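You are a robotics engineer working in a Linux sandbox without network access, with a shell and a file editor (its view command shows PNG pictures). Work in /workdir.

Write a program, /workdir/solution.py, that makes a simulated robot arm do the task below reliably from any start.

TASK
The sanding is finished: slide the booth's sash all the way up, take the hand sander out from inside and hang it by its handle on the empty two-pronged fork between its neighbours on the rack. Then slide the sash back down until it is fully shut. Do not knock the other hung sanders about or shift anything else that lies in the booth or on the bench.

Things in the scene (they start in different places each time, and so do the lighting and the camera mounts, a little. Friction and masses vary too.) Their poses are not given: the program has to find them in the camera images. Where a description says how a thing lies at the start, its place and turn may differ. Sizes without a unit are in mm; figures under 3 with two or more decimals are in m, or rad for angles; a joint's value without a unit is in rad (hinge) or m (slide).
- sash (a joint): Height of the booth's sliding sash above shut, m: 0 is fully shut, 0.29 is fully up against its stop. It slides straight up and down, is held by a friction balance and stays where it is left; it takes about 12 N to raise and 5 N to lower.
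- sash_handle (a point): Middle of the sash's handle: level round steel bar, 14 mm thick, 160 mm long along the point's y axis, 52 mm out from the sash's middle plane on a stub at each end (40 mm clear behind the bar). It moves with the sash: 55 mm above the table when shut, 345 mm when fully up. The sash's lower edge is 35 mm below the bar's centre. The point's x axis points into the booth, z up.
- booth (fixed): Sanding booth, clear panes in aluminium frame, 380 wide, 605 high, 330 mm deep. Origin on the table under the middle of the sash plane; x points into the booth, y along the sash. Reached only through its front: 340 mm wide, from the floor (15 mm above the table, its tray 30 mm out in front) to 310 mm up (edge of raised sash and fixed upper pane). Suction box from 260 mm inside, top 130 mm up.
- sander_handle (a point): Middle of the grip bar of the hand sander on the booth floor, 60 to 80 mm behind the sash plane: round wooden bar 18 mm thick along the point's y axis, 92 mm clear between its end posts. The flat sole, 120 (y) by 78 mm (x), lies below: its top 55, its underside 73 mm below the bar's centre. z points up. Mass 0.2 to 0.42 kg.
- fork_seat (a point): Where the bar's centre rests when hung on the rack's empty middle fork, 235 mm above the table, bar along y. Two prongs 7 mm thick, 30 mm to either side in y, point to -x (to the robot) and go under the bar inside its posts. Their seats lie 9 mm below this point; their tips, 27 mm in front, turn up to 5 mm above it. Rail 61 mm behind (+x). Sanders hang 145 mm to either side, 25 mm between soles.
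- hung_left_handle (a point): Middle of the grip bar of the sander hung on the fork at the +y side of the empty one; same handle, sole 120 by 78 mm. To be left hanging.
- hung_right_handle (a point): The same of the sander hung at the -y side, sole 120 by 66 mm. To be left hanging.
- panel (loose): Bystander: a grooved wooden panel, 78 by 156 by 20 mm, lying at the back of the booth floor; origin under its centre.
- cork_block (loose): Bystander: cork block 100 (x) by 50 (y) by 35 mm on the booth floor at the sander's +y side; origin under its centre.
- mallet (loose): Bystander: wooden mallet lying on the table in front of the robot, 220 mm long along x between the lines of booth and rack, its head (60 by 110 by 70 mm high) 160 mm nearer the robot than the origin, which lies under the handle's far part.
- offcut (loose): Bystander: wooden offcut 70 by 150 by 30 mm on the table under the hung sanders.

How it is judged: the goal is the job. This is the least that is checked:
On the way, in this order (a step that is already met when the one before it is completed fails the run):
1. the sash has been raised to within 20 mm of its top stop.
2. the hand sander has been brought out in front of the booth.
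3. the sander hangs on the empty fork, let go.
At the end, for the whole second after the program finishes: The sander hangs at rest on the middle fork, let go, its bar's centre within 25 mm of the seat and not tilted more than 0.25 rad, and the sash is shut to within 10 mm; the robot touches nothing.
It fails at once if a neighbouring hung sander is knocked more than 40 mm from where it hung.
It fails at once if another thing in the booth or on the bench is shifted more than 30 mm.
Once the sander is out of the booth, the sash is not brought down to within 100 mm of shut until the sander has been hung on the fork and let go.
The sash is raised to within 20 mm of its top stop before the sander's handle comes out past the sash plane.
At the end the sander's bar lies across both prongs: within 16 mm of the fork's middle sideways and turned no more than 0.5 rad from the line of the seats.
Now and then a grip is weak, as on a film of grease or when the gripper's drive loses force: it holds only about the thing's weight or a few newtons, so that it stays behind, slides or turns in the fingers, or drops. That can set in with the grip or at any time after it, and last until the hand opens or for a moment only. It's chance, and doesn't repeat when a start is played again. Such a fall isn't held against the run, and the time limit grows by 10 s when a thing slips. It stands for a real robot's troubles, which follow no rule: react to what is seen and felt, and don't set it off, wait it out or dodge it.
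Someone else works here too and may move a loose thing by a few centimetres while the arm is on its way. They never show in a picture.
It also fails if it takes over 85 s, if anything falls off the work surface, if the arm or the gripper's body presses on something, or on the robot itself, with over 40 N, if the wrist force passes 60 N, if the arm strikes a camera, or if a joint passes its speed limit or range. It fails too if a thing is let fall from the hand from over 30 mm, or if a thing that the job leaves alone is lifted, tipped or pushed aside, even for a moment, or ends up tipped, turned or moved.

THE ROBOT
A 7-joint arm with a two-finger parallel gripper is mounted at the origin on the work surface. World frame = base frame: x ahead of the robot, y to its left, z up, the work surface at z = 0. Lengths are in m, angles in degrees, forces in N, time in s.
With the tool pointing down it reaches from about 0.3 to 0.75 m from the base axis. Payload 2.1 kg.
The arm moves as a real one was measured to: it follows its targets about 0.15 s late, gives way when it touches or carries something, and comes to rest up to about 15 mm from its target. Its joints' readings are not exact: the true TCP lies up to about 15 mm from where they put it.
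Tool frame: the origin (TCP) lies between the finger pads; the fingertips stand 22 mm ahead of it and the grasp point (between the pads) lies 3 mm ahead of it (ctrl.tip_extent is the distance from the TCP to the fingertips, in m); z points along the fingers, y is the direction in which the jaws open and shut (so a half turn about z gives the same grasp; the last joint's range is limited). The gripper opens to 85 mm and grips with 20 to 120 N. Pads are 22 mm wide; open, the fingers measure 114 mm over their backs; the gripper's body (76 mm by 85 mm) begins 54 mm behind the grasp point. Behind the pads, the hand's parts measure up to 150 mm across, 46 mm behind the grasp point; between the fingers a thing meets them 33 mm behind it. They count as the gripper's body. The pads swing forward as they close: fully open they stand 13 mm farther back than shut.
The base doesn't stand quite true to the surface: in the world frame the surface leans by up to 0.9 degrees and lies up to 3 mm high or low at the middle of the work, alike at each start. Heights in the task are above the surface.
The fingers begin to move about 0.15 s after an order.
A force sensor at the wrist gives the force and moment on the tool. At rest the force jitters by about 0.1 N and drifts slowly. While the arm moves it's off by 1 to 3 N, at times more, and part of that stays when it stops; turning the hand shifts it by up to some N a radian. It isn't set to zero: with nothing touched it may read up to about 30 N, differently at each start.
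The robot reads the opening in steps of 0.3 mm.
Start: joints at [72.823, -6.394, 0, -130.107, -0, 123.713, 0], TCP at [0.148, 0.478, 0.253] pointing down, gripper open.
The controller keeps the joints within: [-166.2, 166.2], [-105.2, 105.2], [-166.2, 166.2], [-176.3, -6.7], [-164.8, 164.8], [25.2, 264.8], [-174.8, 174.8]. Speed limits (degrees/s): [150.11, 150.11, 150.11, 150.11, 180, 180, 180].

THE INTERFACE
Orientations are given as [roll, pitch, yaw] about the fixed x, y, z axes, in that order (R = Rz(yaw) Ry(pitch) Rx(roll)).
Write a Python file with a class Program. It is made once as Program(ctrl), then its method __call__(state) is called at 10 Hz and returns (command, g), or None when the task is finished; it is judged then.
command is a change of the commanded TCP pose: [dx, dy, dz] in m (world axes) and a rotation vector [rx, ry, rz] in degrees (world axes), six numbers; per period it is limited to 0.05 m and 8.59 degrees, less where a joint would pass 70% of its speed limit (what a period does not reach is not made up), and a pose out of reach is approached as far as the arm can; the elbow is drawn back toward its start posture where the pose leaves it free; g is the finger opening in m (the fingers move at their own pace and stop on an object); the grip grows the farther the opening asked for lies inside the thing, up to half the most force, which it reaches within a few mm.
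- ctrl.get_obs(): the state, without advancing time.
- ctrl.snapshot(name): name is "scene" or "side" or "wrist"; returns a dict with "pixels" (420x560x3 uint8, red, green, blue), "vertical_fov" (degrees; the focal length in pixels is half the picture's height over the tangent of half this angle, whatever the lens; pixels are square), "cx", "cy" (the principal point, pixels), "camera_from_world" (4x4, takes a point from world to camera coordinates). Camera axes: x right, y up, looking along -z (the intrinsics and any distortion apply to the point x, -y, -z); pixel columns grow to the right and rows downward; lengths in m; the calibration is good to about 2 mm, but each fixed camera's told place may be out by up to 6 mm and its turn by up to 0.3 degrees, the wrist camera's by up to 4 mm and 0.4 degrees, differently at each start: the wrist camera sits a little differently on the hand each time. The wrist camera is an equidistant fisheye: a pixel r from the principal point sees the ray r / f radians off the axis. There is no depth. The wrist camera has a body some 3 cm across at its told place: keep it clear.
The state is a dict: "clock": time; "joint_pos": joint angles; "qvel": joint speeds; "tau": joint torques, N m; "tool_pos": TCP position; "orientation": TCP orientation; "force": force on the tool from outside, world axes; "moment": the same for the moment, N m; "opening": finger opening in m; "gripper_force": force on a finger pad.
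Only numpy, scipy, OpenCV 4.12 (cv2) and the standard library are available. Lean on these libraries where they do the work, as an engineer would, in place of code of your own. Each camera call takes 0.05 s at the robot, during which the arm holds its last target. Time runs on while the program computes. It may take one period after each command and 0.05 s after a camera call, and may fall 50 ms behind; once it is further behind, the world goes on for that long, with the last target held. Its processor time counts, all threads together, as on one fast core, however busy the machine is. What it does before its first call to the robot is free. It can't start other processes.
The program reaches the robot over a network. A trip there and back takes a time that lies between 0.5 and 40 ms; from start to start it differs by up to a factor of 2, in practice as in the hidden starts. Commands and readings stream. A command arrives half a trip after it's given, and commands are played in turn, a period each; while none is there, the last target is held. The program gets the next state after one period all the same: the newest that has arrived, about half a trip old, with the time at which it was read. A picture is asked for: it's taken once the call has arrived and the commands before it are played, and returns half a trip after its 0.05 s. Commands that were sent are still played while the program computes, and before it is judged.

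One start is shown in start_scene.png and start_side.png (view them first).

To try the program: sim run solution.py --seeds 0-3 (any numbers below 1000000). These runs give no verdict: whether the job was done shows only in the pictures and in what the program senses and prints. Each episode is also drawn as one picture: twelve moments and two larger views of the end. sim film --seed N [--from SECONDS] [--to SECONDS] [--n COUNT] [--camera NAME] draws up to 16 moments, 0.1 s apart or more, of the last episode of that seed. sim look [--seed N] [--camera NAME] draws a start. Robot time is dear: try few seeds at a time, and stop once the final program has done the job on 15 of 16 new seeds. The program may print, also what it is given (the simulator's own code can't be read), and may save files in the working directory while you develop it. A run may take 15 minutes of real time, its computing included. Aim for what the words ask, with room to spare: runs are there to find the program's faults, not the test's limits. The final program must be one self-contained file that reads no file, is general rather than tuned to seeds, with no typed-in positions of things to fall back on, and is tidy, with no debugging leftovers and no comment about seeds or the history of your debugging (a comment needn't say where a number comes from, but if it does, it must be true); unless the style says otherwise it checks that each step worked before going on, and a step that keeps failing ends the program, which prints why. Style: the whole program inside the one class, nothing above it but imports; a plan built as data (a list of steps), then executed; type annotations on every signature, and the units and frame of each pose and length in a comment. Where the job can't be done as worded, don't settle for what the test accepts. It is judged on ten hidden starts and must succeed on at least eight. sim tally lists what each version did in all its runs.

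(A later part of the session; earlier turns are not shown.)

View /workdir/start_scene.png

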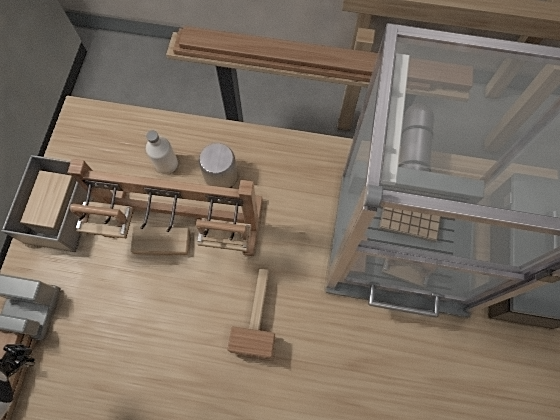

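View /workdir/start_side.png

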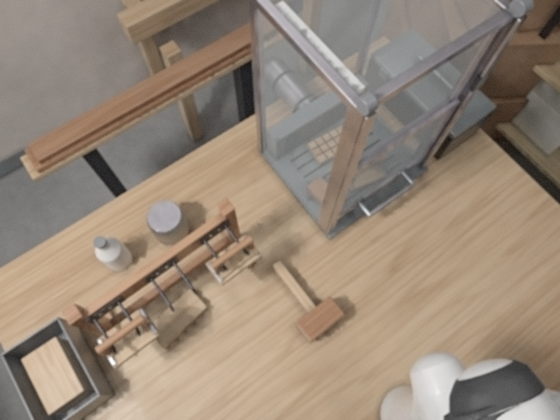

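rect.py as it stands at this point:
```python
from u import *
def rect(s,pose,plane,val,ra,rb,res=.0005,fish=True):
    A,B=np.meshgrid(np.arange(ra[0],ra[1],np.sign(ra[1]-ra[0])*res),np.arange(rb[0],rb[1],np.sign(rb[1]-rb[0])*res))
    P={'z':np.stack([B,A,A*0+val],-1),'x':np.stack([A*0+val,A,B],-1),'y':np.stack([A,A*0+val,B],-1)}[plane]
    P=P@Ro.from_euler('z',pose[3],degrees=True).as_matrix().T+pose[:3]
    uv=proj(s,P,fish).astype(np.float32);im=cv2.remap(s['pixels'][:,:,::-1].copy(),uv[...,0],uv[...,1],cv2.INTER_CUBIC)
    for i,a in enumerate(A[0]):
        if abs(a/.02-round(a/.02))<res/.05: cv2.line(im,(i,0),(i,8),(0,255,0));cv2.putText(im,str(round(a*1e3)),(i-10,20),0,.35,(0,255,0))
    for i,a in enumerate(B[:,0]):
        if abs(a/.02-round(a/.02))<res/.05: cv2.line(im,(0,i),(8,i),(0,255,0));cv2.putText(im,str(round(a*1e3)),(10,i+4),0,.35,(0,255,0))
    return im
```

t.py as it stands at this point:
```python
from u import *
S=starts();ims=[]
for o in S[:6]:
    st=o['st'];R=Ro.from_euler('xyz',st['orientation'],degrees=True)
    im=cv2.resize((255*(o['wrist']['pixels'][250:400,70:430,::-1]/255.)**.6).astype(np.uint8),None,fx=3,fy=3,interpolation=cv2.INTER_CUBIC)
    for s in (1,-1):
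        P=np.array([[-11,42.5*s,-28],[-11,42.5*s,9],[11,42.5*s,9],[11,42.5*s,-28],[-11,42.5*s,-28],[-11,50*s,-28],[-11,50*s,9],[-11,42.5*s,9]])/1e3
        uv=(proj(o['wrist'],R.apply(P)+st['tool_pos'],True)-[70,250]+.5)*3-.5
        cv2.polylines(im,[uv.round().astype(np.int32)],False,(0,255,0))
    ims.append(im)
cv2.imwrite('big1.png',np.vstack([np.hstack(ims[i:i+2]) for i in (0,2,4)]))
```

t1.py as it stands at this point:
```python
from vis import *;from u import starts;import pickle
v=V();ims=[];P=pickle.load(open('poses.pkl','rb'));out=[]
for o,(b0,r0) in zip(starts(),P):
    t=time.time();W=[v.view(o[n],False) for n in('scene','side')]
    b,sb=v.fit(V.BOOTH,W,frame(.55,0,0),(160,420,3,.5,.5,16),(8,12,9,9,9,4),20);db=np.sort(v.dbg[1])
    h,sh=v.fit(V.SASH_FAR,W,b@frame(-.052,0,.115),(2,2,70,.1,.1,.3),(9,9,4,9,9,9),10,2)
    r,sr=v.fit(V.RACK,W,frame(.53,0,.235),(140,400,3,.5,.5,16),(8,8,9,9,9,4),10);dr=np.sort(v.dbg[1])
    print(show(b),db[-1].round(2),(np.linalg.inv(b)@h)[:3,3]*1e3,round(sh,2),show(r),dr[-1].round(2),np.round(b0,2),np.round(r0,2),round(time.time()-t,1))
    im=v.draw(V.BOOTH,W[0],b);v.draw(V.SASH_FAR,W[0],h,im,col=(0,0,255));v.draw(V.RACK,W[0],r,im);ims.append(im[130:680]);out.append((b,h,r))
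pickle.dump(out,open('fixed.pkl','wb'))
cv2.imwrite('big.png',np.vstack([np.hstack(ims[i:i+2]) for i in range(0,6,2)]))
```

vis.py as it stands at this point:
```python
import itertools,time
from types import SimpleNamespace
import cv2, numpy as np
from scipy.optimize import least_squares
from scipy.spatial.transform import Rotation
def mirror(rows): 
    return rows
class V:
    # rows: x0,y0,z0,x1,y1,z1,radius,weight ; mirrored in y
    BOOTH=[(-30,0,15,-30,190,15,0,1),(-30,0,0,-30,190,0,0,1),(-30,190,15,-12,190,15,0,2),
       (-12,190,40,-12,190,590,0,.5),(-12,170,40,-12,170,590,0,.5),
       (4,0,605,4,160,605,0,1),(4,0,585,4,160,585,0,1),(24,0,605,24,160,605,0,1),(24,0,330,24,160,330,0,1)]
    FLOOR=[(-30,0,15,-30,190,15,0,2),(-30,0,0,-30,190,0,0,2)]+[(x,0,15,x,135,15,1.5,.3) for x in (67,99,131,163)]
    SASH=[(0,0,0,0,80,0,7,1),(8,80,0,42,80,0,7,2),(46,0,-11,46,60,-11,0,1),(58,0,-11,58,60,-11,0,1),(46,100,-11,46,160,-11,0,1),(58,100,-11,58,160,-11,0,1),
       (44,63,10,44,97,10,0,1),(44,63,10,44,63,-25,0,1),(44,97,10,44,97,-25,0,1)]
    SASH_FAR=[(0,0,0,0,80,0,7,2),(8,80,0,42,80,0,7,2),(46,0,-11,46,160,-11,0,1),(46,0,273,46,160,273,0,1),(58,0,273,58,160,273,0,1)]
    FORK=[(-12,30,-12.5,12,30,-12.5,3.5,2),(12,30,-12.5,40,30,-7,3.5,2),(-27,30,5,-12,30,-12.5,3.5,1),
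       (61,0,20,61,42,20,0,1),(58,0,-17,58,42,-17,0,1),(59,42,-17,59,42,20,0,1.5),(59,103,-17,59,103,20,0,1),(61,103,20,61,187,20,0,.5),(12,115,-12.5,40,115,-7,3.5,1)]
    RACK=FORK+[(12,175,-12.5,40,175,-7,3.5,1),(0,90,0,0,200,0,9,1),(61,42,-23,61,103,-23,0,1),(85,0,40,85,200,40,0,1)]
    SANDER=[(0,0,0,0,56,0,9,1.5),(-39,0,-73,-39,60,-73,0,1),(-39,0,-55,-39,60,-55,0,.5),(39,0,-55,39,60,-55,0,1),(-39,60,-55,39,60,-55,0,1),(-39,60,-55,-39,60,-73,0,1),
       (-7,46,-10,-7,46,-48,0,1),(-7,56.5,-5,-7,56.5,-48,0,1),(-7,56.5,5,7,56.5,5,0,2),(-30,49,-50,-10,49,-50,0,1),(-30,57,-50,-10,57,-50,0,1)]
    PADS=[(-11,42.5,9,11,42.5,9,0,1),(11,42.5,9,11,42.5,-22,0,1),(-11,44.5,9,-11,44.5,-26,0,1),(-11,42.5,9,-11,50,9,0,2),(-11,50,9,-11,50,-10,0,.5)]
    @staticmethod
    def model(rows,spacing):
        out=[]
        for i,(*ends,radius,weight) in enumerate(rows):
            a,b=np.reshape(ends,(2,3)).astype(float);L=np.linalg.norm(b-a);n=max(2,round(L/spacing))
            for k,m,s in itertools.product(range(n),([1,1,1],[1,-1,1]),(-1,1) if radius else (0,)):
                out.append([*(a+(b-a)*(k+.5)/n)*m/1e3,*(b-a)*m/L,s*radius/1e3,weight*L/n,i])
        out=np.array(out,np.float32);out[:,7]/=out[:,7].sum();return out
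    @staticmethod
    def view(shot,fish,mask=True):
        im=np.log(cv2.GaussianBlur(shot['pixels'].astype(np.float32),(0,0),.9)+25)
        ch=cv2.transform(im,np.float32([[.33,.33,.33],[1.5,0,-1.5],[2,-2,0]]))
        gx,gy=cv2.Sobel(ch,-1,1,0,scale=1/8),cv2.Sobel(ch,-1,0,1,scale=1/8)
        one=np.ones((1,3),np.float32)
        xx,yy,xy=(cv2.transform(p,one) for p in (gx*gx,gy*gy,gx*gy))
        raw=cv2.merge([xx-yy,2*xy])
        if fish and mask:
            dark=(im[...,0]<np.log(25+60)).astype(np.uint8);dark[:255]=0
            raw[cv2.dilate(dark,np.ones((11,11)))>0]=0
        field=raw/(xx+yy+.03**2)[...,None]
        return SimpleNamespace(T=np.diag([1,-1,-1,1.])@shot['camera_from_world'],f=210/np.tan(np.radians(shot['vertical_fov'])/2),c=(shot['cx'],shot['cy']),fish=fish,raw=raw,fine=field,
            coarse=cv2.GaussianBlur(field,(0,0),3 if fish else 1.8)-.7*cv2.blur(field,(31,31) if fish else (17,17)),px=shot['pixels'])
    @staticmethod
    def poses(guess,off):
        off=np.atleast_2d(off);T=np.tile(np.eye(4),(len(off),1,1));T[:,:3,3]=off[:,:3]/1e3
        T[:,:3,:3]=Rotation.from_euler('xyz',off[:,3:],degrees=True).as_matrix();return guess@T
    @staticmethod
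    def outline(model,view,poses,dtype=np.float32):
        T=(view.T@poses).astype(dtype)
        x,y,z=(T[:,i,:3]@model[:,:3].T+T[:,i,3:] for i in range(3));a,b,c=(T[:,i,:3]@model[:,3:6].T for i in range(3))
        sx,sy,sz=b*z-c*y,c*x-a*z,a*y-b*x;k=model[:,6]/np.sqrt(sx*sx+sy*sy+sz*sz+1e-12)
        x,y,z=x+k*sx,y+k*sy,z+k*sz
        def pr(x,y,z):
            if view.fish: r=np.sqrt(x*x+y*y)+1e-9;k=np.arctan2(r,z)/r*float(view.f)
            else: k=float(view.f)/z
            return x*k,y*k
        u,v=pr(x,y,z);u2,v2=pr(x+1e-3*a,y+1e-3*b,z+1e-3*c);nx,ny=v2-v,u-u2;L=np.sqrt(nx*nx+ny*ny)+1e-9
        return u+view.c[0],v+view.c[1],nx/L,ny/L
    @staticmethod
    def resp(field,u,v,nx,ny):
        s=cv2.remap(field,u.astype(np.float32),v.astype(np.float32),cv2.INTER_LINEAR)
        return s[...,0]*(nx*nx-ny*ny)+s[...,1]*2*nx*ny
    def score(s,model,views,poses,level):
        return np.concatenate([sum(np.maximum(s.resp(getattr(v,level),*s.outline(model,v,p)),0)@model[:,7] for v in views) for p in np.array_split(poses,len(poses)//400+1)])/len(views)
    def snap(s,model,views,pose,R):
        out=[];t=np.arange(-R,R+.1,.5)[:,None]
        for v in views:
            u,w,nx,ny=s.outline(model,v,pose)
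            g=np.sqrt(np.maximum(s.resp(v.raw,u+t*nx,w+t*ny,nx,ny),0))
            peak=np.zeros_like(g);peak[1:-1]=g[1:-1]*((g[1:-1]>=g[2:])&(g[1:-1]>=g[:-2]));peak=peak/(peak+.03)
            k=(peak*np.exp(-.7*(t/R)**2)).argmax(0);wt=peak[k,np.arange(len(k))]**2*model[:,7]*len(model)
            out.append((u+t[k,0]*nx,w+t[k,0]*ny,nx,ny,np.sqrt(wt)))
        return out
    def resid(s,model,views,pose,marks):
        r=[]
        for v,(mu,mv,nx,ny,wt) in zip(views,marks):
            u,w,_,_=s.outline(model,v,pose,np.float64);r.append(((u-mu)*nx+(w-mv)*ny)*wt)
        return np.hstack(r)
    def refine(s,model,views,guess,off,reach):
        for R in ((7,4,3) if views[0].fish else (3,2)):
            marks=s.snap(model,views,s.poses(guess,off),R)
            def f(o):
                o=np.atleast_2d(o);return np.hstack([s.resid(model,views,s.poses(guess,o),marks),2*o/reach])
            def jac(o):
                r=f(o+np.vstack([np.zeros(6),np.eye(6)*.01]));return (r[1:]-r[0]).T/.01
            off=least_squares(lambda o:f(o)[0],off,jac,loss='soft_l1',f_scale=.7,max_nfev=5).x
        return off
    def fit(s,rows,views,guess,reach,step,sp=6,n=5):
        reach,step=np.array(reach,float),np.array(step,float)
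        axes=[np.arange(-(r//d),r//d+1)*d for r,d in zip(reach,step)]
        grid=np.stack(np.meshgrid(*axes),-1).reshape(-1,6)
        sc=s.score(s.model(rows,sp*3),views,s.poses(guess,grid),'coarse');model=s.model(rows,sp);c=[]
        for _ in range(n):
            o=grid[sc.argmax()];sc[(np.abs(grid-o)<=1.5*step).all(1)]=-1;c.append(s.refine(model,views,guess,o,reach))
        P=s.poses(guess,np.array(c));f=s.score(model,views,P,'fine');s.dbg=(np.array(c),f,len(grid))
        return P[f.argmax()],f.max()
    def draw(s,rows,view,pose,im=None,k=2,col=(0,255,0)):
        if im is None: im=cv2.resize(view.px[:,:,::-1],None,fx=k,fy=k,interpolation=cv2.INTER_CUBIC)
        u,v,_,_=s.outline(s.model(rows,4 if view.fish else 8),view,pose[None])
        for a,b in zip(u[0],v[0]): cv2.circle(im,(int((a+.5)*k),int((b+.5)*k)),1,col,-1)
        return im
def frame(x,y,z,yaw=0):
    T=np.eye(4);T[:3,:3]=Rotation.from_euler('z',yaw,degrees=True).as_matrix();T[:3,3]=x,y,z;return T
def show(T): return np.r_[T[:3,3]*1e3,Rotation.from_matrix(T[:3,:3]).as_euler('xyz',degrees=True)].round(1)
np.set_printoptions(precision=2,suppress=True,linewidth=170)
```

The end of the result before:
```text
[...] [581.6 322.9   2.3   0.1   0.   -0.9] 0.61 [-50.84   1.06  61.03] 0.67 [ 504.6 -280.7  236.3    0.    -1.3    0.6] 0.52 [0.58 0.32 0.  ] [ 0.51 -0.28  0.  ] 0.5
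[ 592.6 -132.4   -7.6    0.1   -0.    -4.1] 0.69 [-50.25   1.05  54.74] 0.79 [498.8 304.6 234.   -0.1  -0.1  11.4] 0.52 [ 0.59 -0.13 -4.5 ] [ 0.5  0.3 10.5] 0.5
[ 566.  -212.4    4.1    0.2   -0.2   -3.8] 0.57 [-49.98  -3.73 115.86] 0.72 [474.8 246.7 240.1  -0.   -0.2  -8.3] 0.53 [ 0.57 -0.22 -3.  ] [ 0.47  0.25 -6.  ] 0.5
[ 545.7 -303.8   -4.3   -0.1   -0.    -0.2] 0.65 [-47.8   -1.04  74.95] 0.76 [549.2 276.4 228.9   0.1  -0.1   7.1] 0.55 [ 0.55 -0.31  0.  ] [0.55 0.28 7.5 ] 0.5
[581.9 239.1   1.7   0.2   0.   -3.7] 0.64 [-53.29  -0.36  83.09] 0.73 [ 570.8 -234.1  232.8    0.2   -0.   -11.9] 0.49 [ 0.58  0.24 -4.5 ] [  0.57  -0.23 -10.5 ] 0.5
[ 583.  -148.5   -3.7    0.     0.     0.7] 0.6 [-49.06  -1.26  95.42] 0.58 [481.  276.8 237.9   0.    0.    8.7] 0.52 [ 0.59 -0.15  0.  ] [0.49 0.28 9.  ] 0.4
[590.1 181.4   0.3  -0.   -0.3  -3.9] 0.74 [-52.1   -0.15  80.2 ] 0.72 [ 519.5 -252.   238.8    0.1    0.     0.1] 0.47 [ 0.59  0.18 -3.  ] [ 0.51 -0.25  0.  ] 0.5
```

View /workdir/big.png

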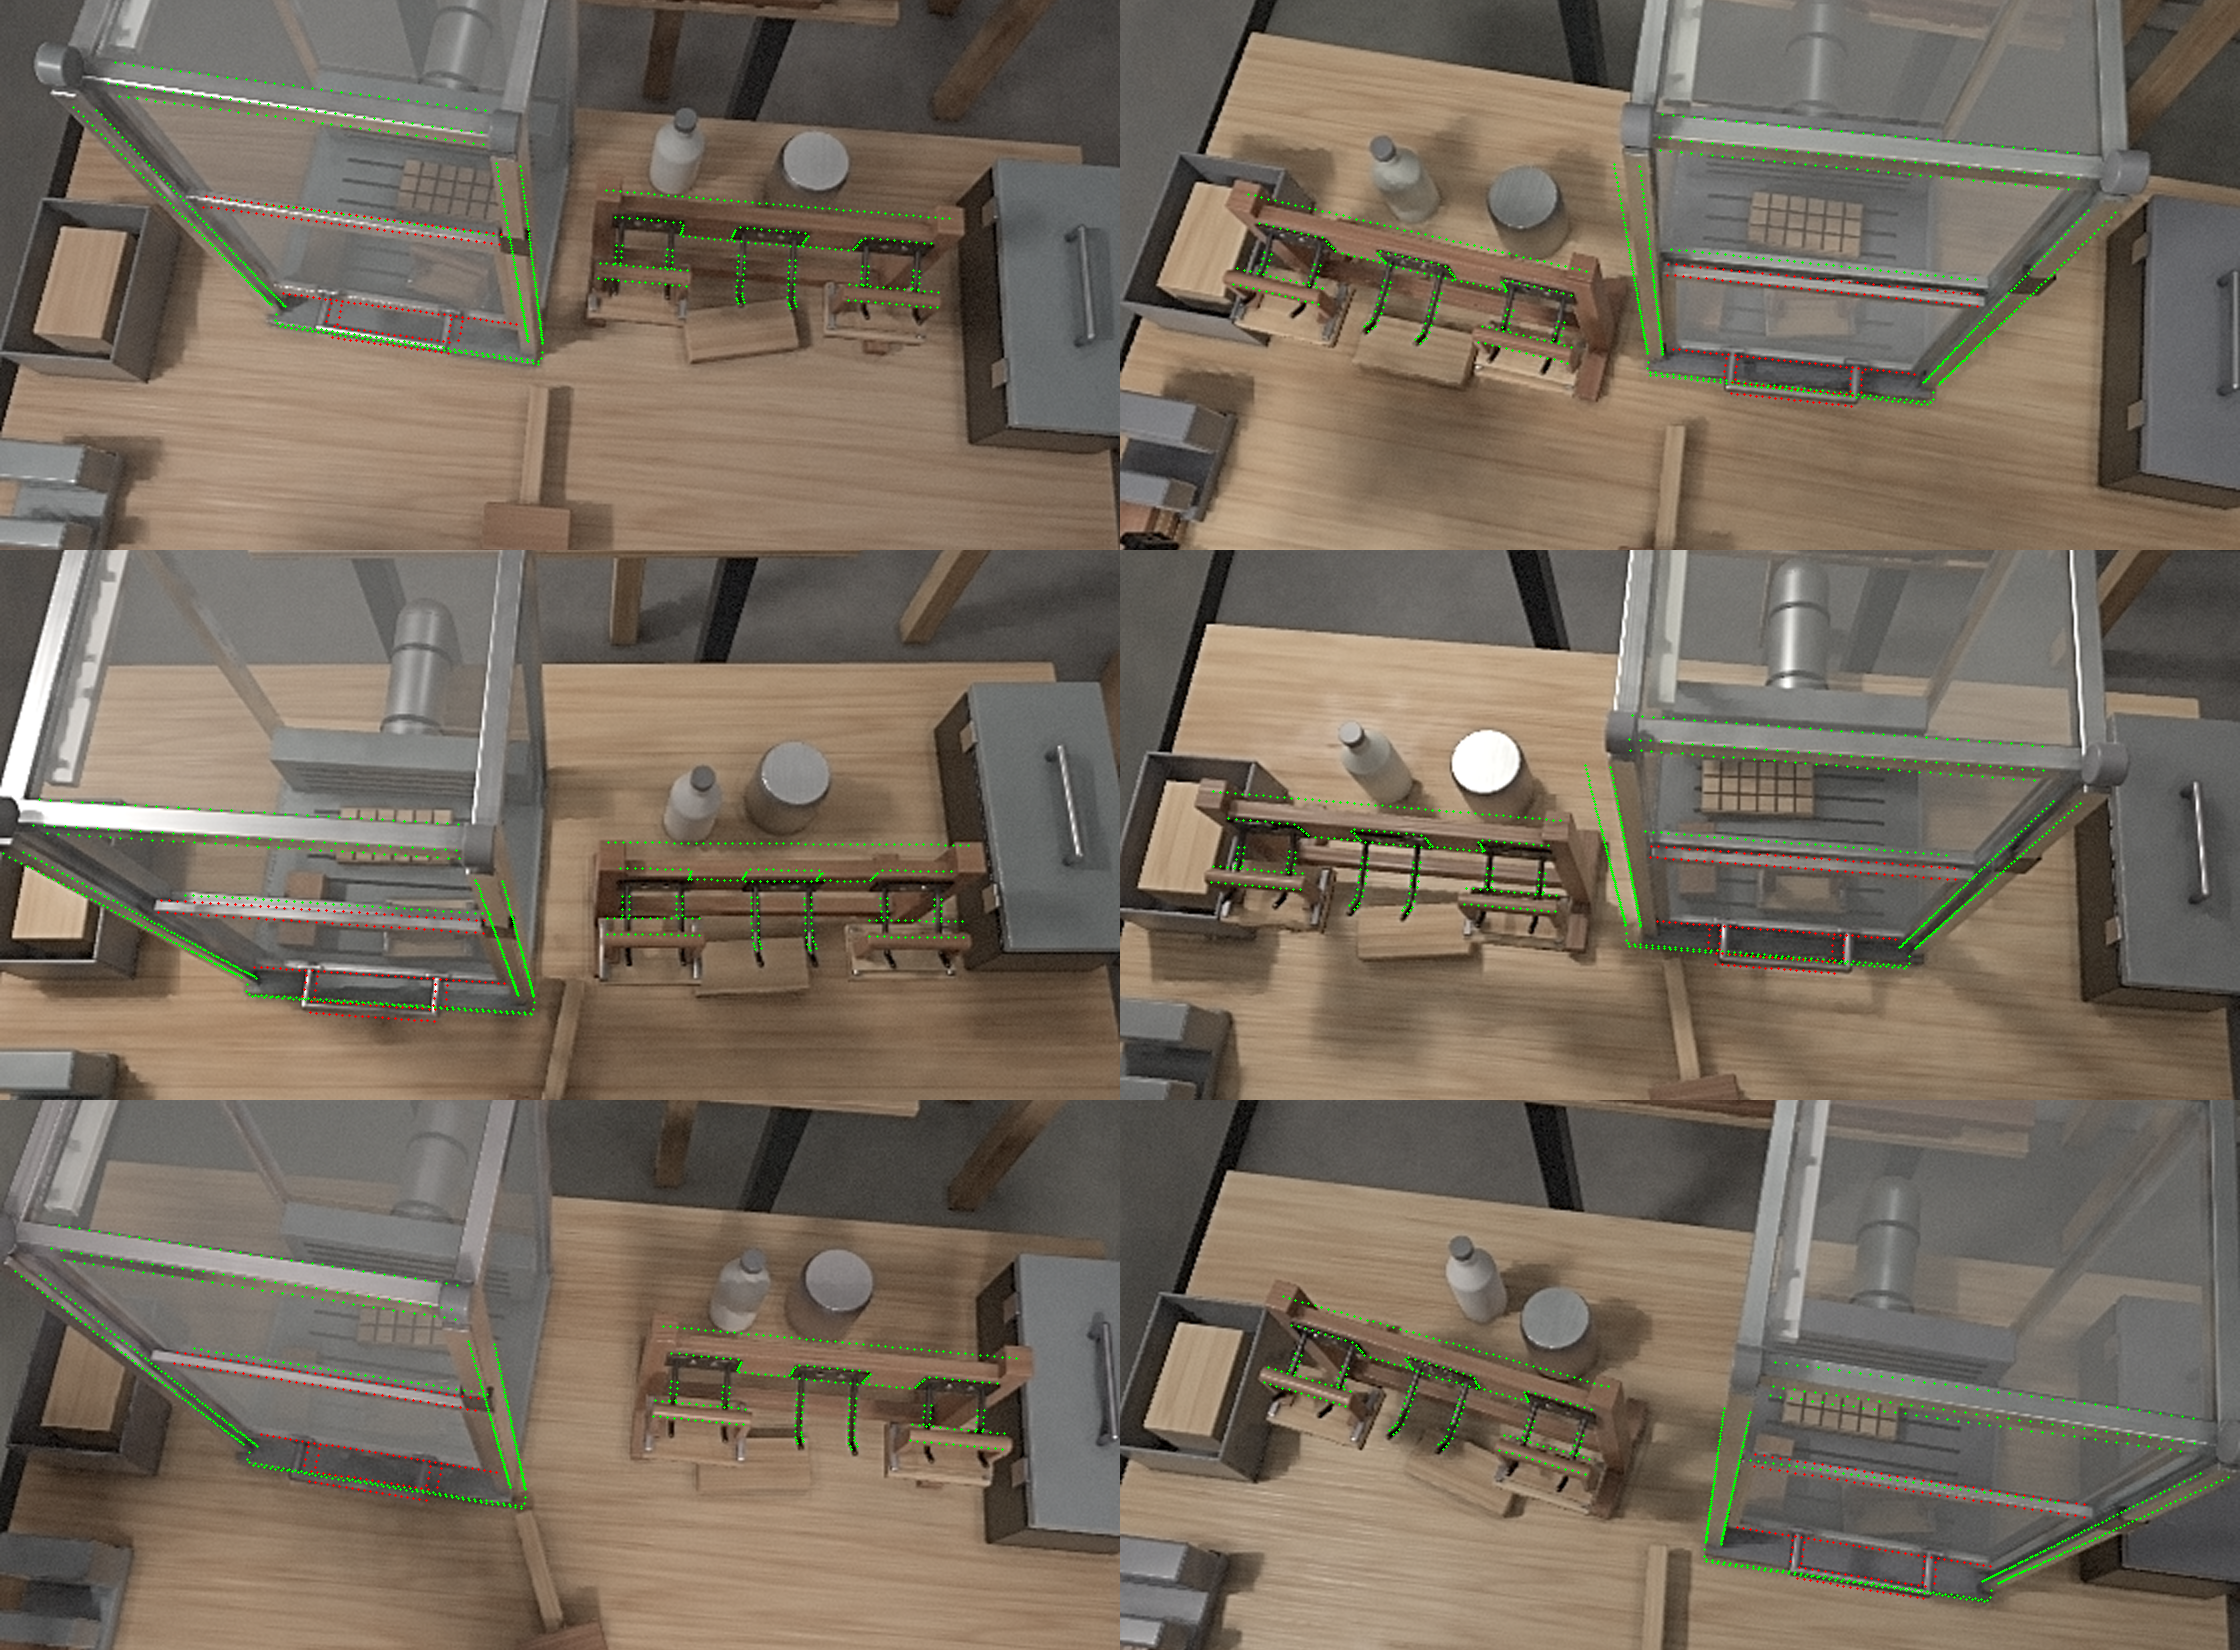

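```bash
cd /workdir; cat > t.py <<'E'
from rect import *
from vis import *
S=starts();F=pickle.load(open('fixed.pkl','rb'));rows=[]
for i in (1,12,23):
  b=F[i][0];p=np.r_[b[:3,3],show(b)[5]]
  rows.append(np.hstack([rect(S[i][n],p,'z',z,(.24,-.24),(.36,-.08),.0009,False) for z in (.605,.015) for n in ('scene','side')]))
cv2.imwrite('big1.png',np.vstack(rows))
E
python3 t.py
```

View /workdir/big1.png

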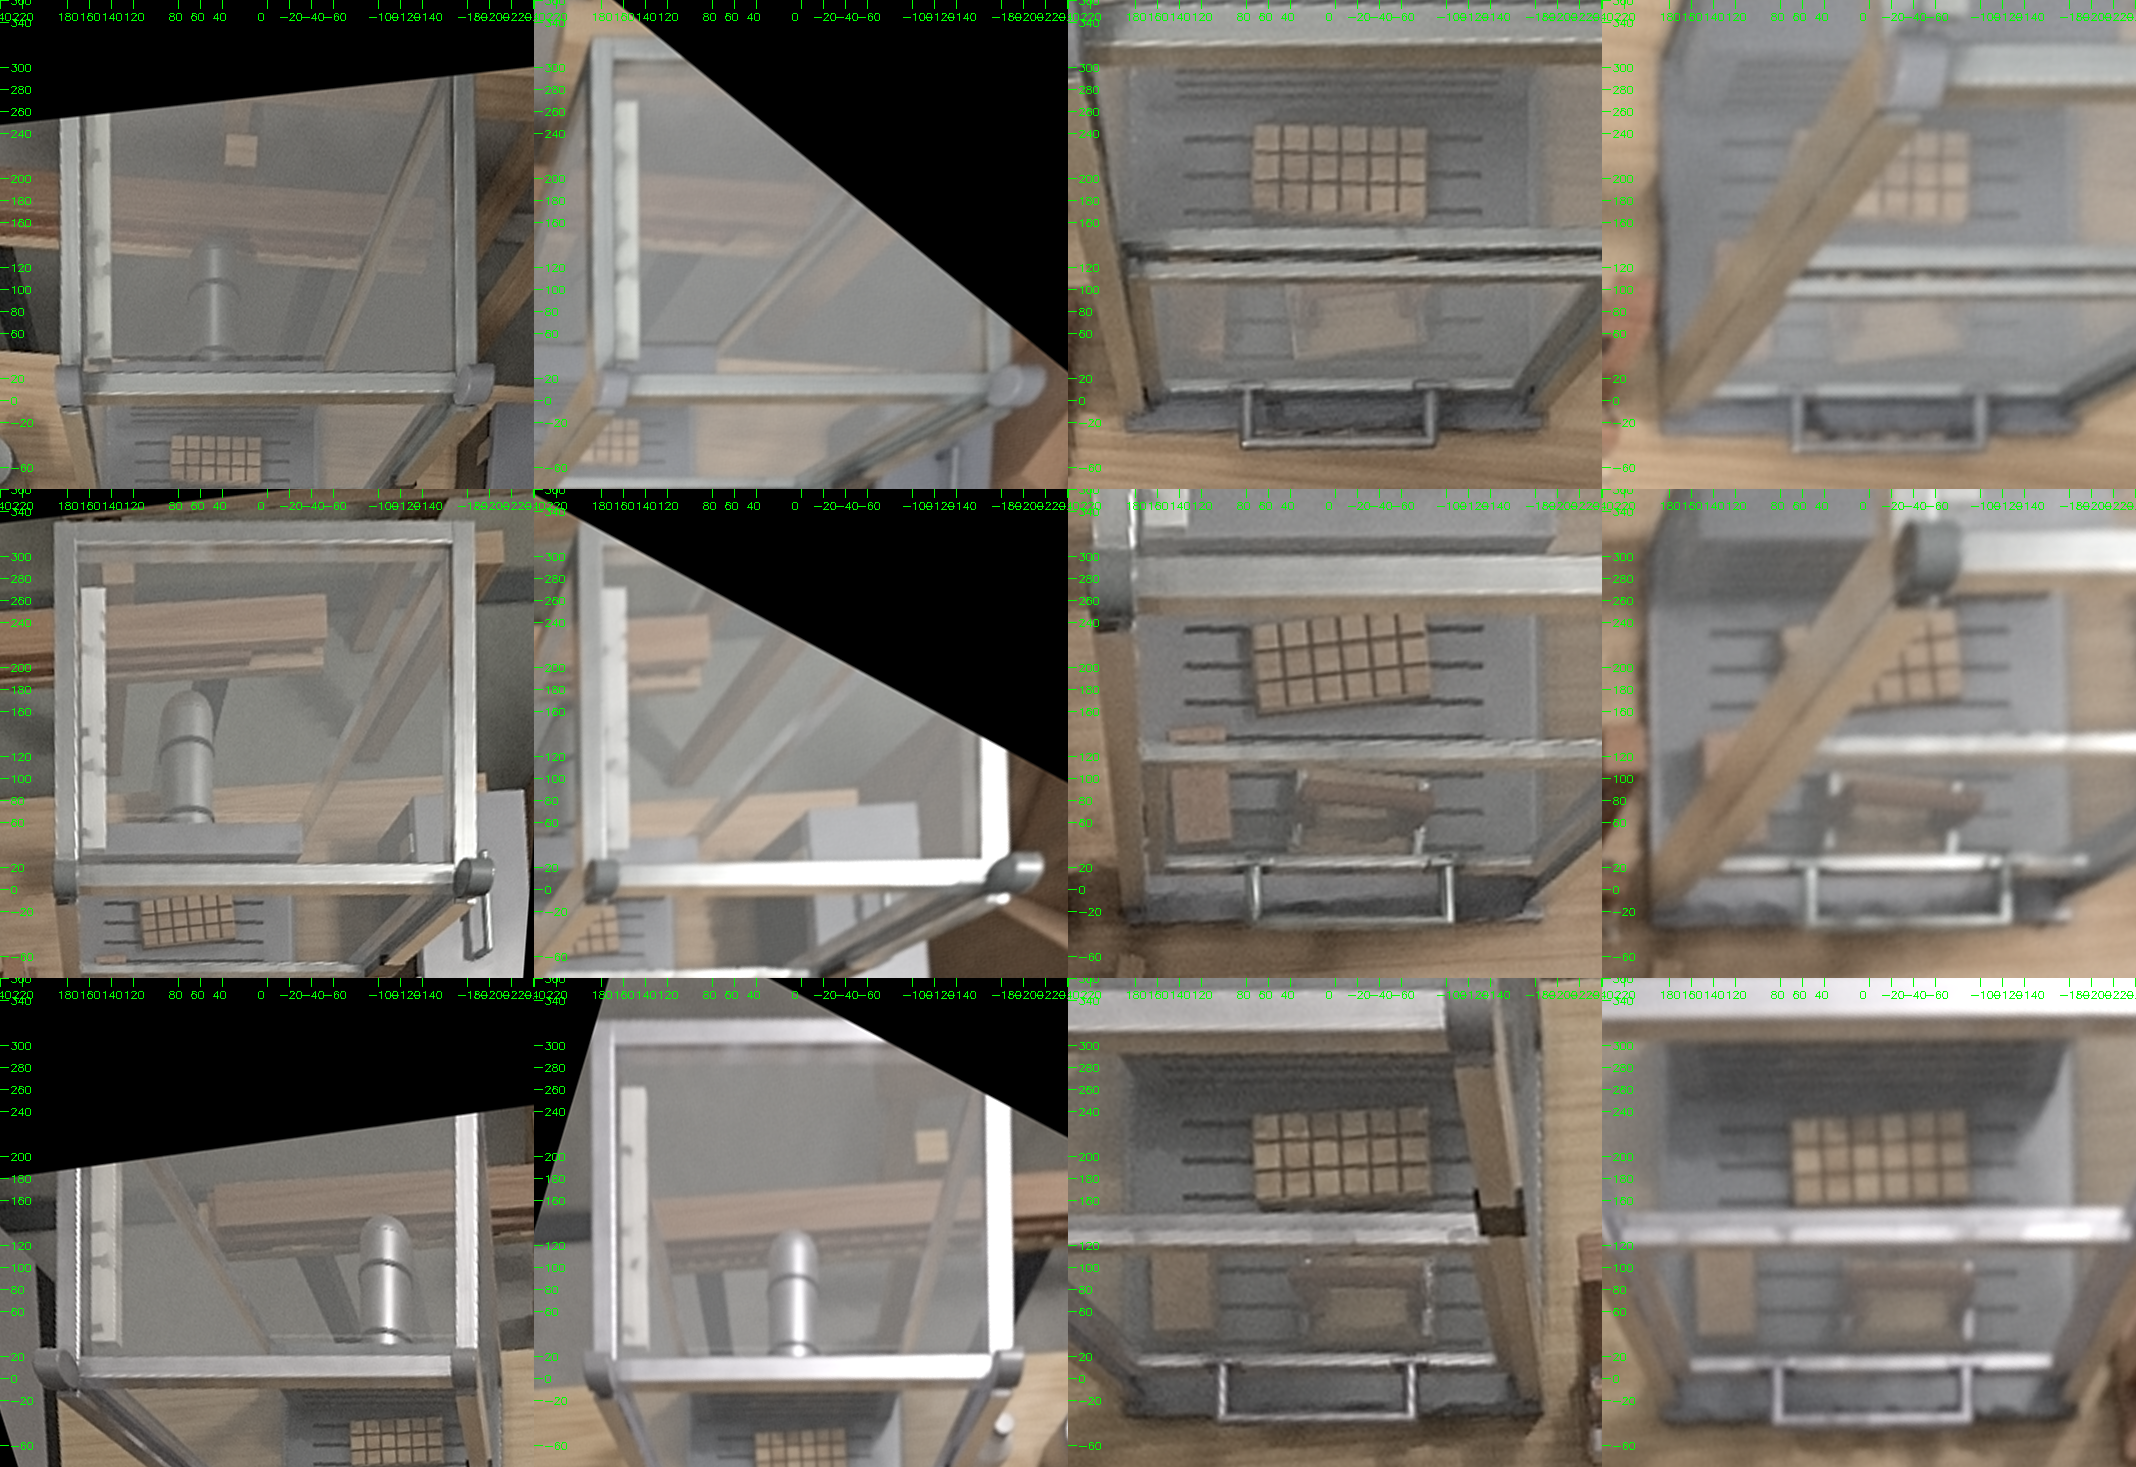

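```bash
cd /workdir; python3 - <<'E'
s=open('vis.py').read()
a=s.index("    def fit(");b=s.index("    def draw(")
s=s[:a]+'''    def fit(s,rows,views,guess,reach,step,sp=6,n=3):
        reach,step=np.array(reach,float),np.array(step,float)
        axes=[np.arange(-(r//d),r//d+1)*d for r,d in zip(reach,step)]
        grid=np.stack(np.meshgrid(*axes),-1).reshape(-1,6)
        sparse,model=s.model(rows,sp*3),s.model(rows,sp)
        sc=s.score(sparse,views,s.poses(guess,grid),'coarse');rng=np.random.default_rng(0);seeds=[]
        for _ in range(12):
            o=grid[sc.argmax()];sc[(np.abs(grid-o)<=1.5*step).all(1)]=-1;seeds.append(o)
        seeds=np.array(seeds)
        for spread,level in ((.7,'mid'),(.35,'mid'),(.2,'fine')):
            t=seeds[:,None]+rng.normal(size=(len(seeds),100,6))*spread*np.minimum(step,reach);t[:,0]=seeds
            sc=s.score(sparse,views,s.poses(guess,t.reshape(-1,6)),level).reshape(len(seeds),-1)
            seeds=t[np.arange(len(t)),sc.argmax(1)]
        c=[s.refine(model,views,guess,o,reach) for o in seeds[np.argsort(-sc.max(1))[:n]]]
        P=s.poses(guess,np.array(c));f=s.score(model,views,P,'fine');s.dbg=(np.array(c),f,len(grid),seeds,sc.max(1))
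        return P[f.argmax()],f.max()
'''+s[b:]
s=s.replace("field=raw/(xx+yy+.03**2)[...,None]","field=raw/(xx+yy+.05**2)[...,None];base=.7*cv2.blur(field,(31,31) if fish else (17,17))")
s=s.replace("fine=field,","fine=field-base,mid=cv2.GaussianBlur(field,(0,0),1.5 if fish else .8)-base,").replace("-.7*cv2.blur(field,(31,31) if fish else (17,17)),px","-base,px")
s=s.replace("(24,0,330,24,160,330,0,1)]","(24,0,330,24,160,330,0,.5),(40,170,605,260,170,605,0,1),(40,190,605,260,190,605,0,1),(30,187,15,250,187,15,0,1)]")
s=s.replace("((7,4,3) if views[0].fish else (3,2))","((5,3) if views[0].fish else (2,2))")
open('vis.py','w').write(s)
E
cat > cal.py <<'E'
from vis import *
def calibrate(v,rows,data,sp=6,R=4,lam=3):
    """data: list of (views,pose). prints per-row best perpendicular shift and support"""
    m=v.model(rows,sp);A=[];r=[];W=[]
    for views,pose in data:
        marks=v.snap(m,views,pose[None],R);r0=v.resid(m,views,pose[None],marks)[0];J=[]
        for k in range(3):
            m2=m.astype(float);m2[:,k]+=1e-3*(np.sign(m[:,1]) if k==1 else 1);J.append(v.resid(m2,views,pose[None],marks)[0]-r0)
        A.append(np.array(J).T);r.append(r0);W.append(np.hstack([np.maximum(v.resp(w.fine,*v.outline(m,w,pose[None])),0)[0] for w in views]))
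    ids=np.tile(m[:,8],sum(len(d[0]) for d in data));A=np.vstack(A);r=np.hstack(r);W=np.hstack(W)
    for i,row in enumerate(rows):
        k=ids==i;x=least_squares(lambda x:np.r_[A[k]@x+r[k],x*lam*.3],np.zeros(3),loss='cauchy',f_scale=.5).x
        print('  ',row,x.round(1),'support',W[k].mean().round(2))
E
cat >> t1.py <<'E'
from cal import *
Vs=[[v.view(o[n],False) for n in('scene','side')] for o in starts()]
for k,rows in enumerate((V.BOOTH,V.SASH_FAR,V.RACK)): calibrate(v,rows,[(W,o[k]) for W,o in zip(Vs,out)],10,3);print()
E
OMP_NUM_THREADS=1 python3 t1.py
```

```text
[578.7 224.   -3.3   0.3   0.2  -4.2] 0.36 [-53.96  -1.72 122.84] 0.36 [ 596.6 -238.5  236.4   -0.    -0.1   -0.9] 0.33 [ 0.58  0.23 -4.5 ] [ 0.6  -0.24 -1.5 ] 0.8
[ 569.6 -138.6   -4.3    0.2    0.2    4.3] 0.36 [-51.81   0.34  63.12] 0.44 [485.2 312.6 240.4  -0.   -0.1  -3.4] 0.41 [ 0.57 -0.14  4.5 ] [ 0.48  0.32 -4.5 ] 0.7
[467.3 222.2  -3.2   0.    0.5  -3.7] 0.35 [-55.07   3.05  89.89] 0.33 [ 485.  -259.9  233.9    0.    -0.2   -0.9] 0.33 [ 0.48  0.23 -4.5 ] [ 0.48 -0.26 -1.5 ] 0.7
[ 535.2 -153.2   -0.9   -0.2    0.3    1. ] 0.39 [-48.81  -0.08  63.5 ] 0.5 [497.1 319.3 235.7  -0.   -0.2   0.2] 0.42 [ 0.54 -0.16  0.  ] [ 0.5   0.32 -1.5 ] 0.6
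[509.7 267.9   1.    0.1   0.4  -3.9] 0.35 [-46.4    0.41  85.24] 0.38 [ 553.  -283.9  232.6   -0.     0.    -0.5] 0.42 [ 0.52  0.27 -3.  ] [ 0.55 -0.28  0.  ] 0.5
[ 472.1 -244.7   -1.1    0.1    0.3   -1.7] 0.36 [-50.9   -2.3  125.59] 0.39 [523.2 282.7 230.4   0.2  -0.   -9.8] 0.37 [ 0.49 -0.34  7.5 ] [  0.52   0.28 -10.5 ] 0.5
[557.5 211.2   2.    0.1   0.2  -1.1] 0.35 [-47.82   0.91  59.26] 0.46 [ 490.  -250.9  235.5   -0.1   -0.2    1.1] 0.42 [0.56 0.22 0.  ] [ 0.49 -0.25  1.5 ] 0.6
[ 541.5 -314.1   -1.3    0.2    0.6   -2.3] 0.28 [-49.59  -0.52  92.56] 0.28 [540.7 181.9 227.3   0.1   0.1  -7.9] 0.41 [ 0.55 -0.32 -3.  ] [ 0.54  0.18 -7.5 ] 0.6
[484.3 320.    2.7  -0.1   0.3   2.8] 0.27 [-47.62   1.48  76.38] 0.32 [ 513.1 -291.8  238.9    0.1   -0.    -6.7] 0.32 [0.49 0.33 3.  ] [ 0.52 -0.29 -7.5 ] 0.6
[ 572.2 -251.4   -4.2    0.4    0.2    2.4] 0.33 [-49.79  -0.    79.92] 0.35 [548.1 261.4 233.7   0.1   0.1   1.5] 0.36 [ 0.58 -0.25  3.  ] [0.55 0.26 0.  ] 0.7
[476.5 283.3   0.8   0.    0.6  -3.1] 0.3 [-52.15   0.4  133.5 ] 0.3 [ 501.  -247.8  223.5   -0.2    0.    -5.3] 0.35 [ 0.49  0.29 -3.  ] [ 0.49 -0.24 -4.5 ] 0.6
[574.1 207.9   0.2   0.1   0.7  -4.3] 0.35 [-52.81  -0.42 106.8 ] 0.32 [ 582.2 -248.4  234.9    0.     0.1    1.5] 0.36 [ 0.58  0.21 -4.5 ] [ 0.59 -0.25  1.5 ] 0.6
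[ 515.3 -205.8   -2.2    0.1    0.1   -3. ] 0.4 [-48.34  -1.   110.  ] 0.44 [492.1 248.4 228.6   0.1  -0.1  -0.8] 0.33 [ 0.53 -0.21 -3.  ] [ 0.49  0.25 -1.5 ] 0.6
[ 494.8 -154.    -0.7    0.     0.3   -2.3] 0.42 [-50.33   0.05 122.02] 0.39 [532.9 305.  233.2   0.1  -0.   -7.2] 0.38 [ 0.51 -0.25  7.5 ] [ 0.53  0.3  -9.  ] 0.6
[ 538.9 -183.1   -0.4    0.7    0.5    3.6] 0.39 [-46.15  -2.76 103.69] 0.37 [489.2 297.9 235.5   0.   -0.1   7.2] 0.35 [ 0.55 -0.19  3.  ] [0.49 0.3  7.5 ] 0.5
[589.3 192.6  -5.2   0.2   0.2  -4.2] 0.41 [-51.8    0.95 122.45] 0.41 [ 475.1 -265.8  229.2   -0.1    0.1   -1.8] 0.39 [0.61 0.19 0.  ] [ 0.47 -0.26 -1.5 ] 0.6
[ 512.6 -207.     4.2    0.1    0.2   -1.1] 0.33 [-49.17  -4.25 109.01] 0.38 [474.6 281.4 234.6   0.   -0.1  -0.3] 0.33 [ 0.52 -0.21 -1.5 ] [0.45 0.28 9.  ] 0.6
[579.8 322.4   5.9   0.1   0.2  -1.2] 0.3 [-50.05   1.67  69.2 ] 0.34 [ 504.4 -280.2  242.4   -0.    -0.1    1.7] 0.33 [0.58 0.32 0.  ] [ 0.51 -0.28  0.  ] 0.6
[ 590.5 -128.3   -4.8    0.6    0.1   -3.7] 0.33 [-50.15  -0.01  57.56] 0.45 [500.6 297.2 235.4   0.   -0.   10.5] 0.35 [ 0.59 -0.13 -4.5 ] [ 0.5  0.3 10.5] 0.6
[ 567.9 -213.2   -6.     0.    -0.8   -3.9] 0.34 [-52.16  -0.25 137.12] 0.43 [475.4 246.8 239.7   0.   -0.   -8.5] 0.34 [ 0.57 -0.22 -3.  ] [ 0.47  0.25 -6.  ] 0.6
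[ 548.3 -302.9   -9.1    0.    -0.     0.3] 0.33 [-49.75  -2.09  77.03] 0.46 [549.6 276.5 230.    0.1  -0.    6.8] 0.39 [ 0.55 -0.31  0.  ] [0.55 0.28 7.5 ] 0.6
[573.1 234.8   3.1   0.    0.8  -3.9] 0.39 [-57.87  -0.33 127.22] 0.38 [ 567.6 -234.4  230.8    0.     0.3  -10.5] 0.39 [ 0.58  0.24 -4.5 ] [  0.57  -0.23 -10.5 ] 0.6
[ 582.  -148.8   -2.3    0.1   -0.1    1.4] 0.34 [-48.39  -0.48  94.53] 0.29 [482.3 276.9 237.5   0.    0.1   9.6] 0.36 [ 0.59 -0.15  0.  ] [0.49 0.28 9.  ] 0.6
[583.5 183.3  -1.1   0.2   0.3  -3.6] 0.43 [-45.48  -0.79  73.6 ] 0.41 [ 501.8 -250.7  237.3    0.1   -0.    -0.2] 0.39 [ 0.59  0.18 -3.  ] [ 0.51 -0.25  0.  ] 0.6
   (-30, 0, 15, -30, 190, 15, 0, 1) [-0.7  0.   0.3] support 0.42
   (-30, 0, 0, -30, 190, 0, 0, 1) [-0.6  0.  10.6] support 0.43
   (-30, 190, 15, -12, 190, 15, 0, 2) [ 0.  -0.   0.1] support 0.43
   (-12, 190, 40, -12, 190, 590, 0, 0.5) [-0.5  0.2  0. ] support 0.3
   (-12, 170, 40, -12, 170, 590, 0, 0.5) [-0.6 -0.5  0. ] support 0.32
   (4, 0, 605, 4, 160, 605, 0, 1) [ 1.3 -0.  -2.5] support 0.49
   (4, 0, 585, 4, 160, 585, 0, 1) [ 0.1 -0.   0.5] support 0.29
   (24, 0, 605, 24, 160, 605, 0, 1) [-0.1  0.  -0.2] support 0.37
   (24, 0, 330, 24, 160, 330, 0, 0.5) [-7.6 -0.  25.1] support 0.16
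   (40, 170, 605, 260, 170, 605, 0, 1) [-0.   0.3 -1.3] support 0.32
   (40, 190, 605, 260, 190, 605, 0, 1) [-0.  -0.2  0.2] support 0.45
   (30, 187, 15, 250, 187, 15, 0, 1) [ 0.   1.5 -1.7] support 0.24

   (0, 0, 0, 0, 80, 0, 7, 2) [  2.2  -0.  -10.1] support 0.39
   (8, 80, 0, 42, 80, 0, 7, 2) [0.  0.1 0.1] support 0.47
   (46, 0, -11, 46, 160, -11, 0, 1) [ 0.8  0.  -0.2] support 0.36
   (46, 0, 273, 46, 160, 273, 0, 1) [ 0.8 -0.  -0.6] support 0.39
   (58, 0, 273, 58, 160, 273, 0, 1) [-2.2  0.   4.2] support 0.33

   (-12, 30, -12.5, 12, 30, -12.5, 3.5, 2) [ 0.  -0.1  0.2] support 0.51
   (12, 30, -12.5, 40, 30, -7, 3.5, 2) [-0.1  0.   0.6] support 0.52
   (-27, 30, 5, -12, 30, -12.5, 3.5, 1) [-2.9 -0.1 -0.1] support 0.5
   (61, 0, 20, 61, 42, 20, 0, 1) [ 1.1 -0.   0. ] support 0.49
   (58, 0, -17, 58, 42, -17, 0, 1) [ 0.5  0.  -0. ] support 0.35
   (59, 42, -17, 59, 42, 20, 0, 1.5) [1.5 0.9 0. ] support 0.36
   (59, 103, -17, 59, 103, 20, 0, 1) [ 0.9 -0.9 -0. ] support 0.39
   (61, 103, 20, 61, 187, 20, 0, 0.5) [ 0.5  0.  -0. ] support 0.49
   (12, 115, -12.5, 40, 115, -7, 3.5, 1) [-0.  -0.   1.1] support 0.51
   (12, 175, -12.5, 40, 175, -7, 3.5, 1) [-0.  -0.3  1.2] support 0.47
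   (0, 90, 0, 0, 200, 0, 9, 1) [-0.4  0.  -0.3] support 0.33
   (61, 42, -23, 61, 103, -23, 0, 1) [ 2.4 -0.  -9.2] support 0.37
   (85, 0, 40, 85, 200, 40, 0, 1) [-5.5 -0.  10.8] support 0.11
```

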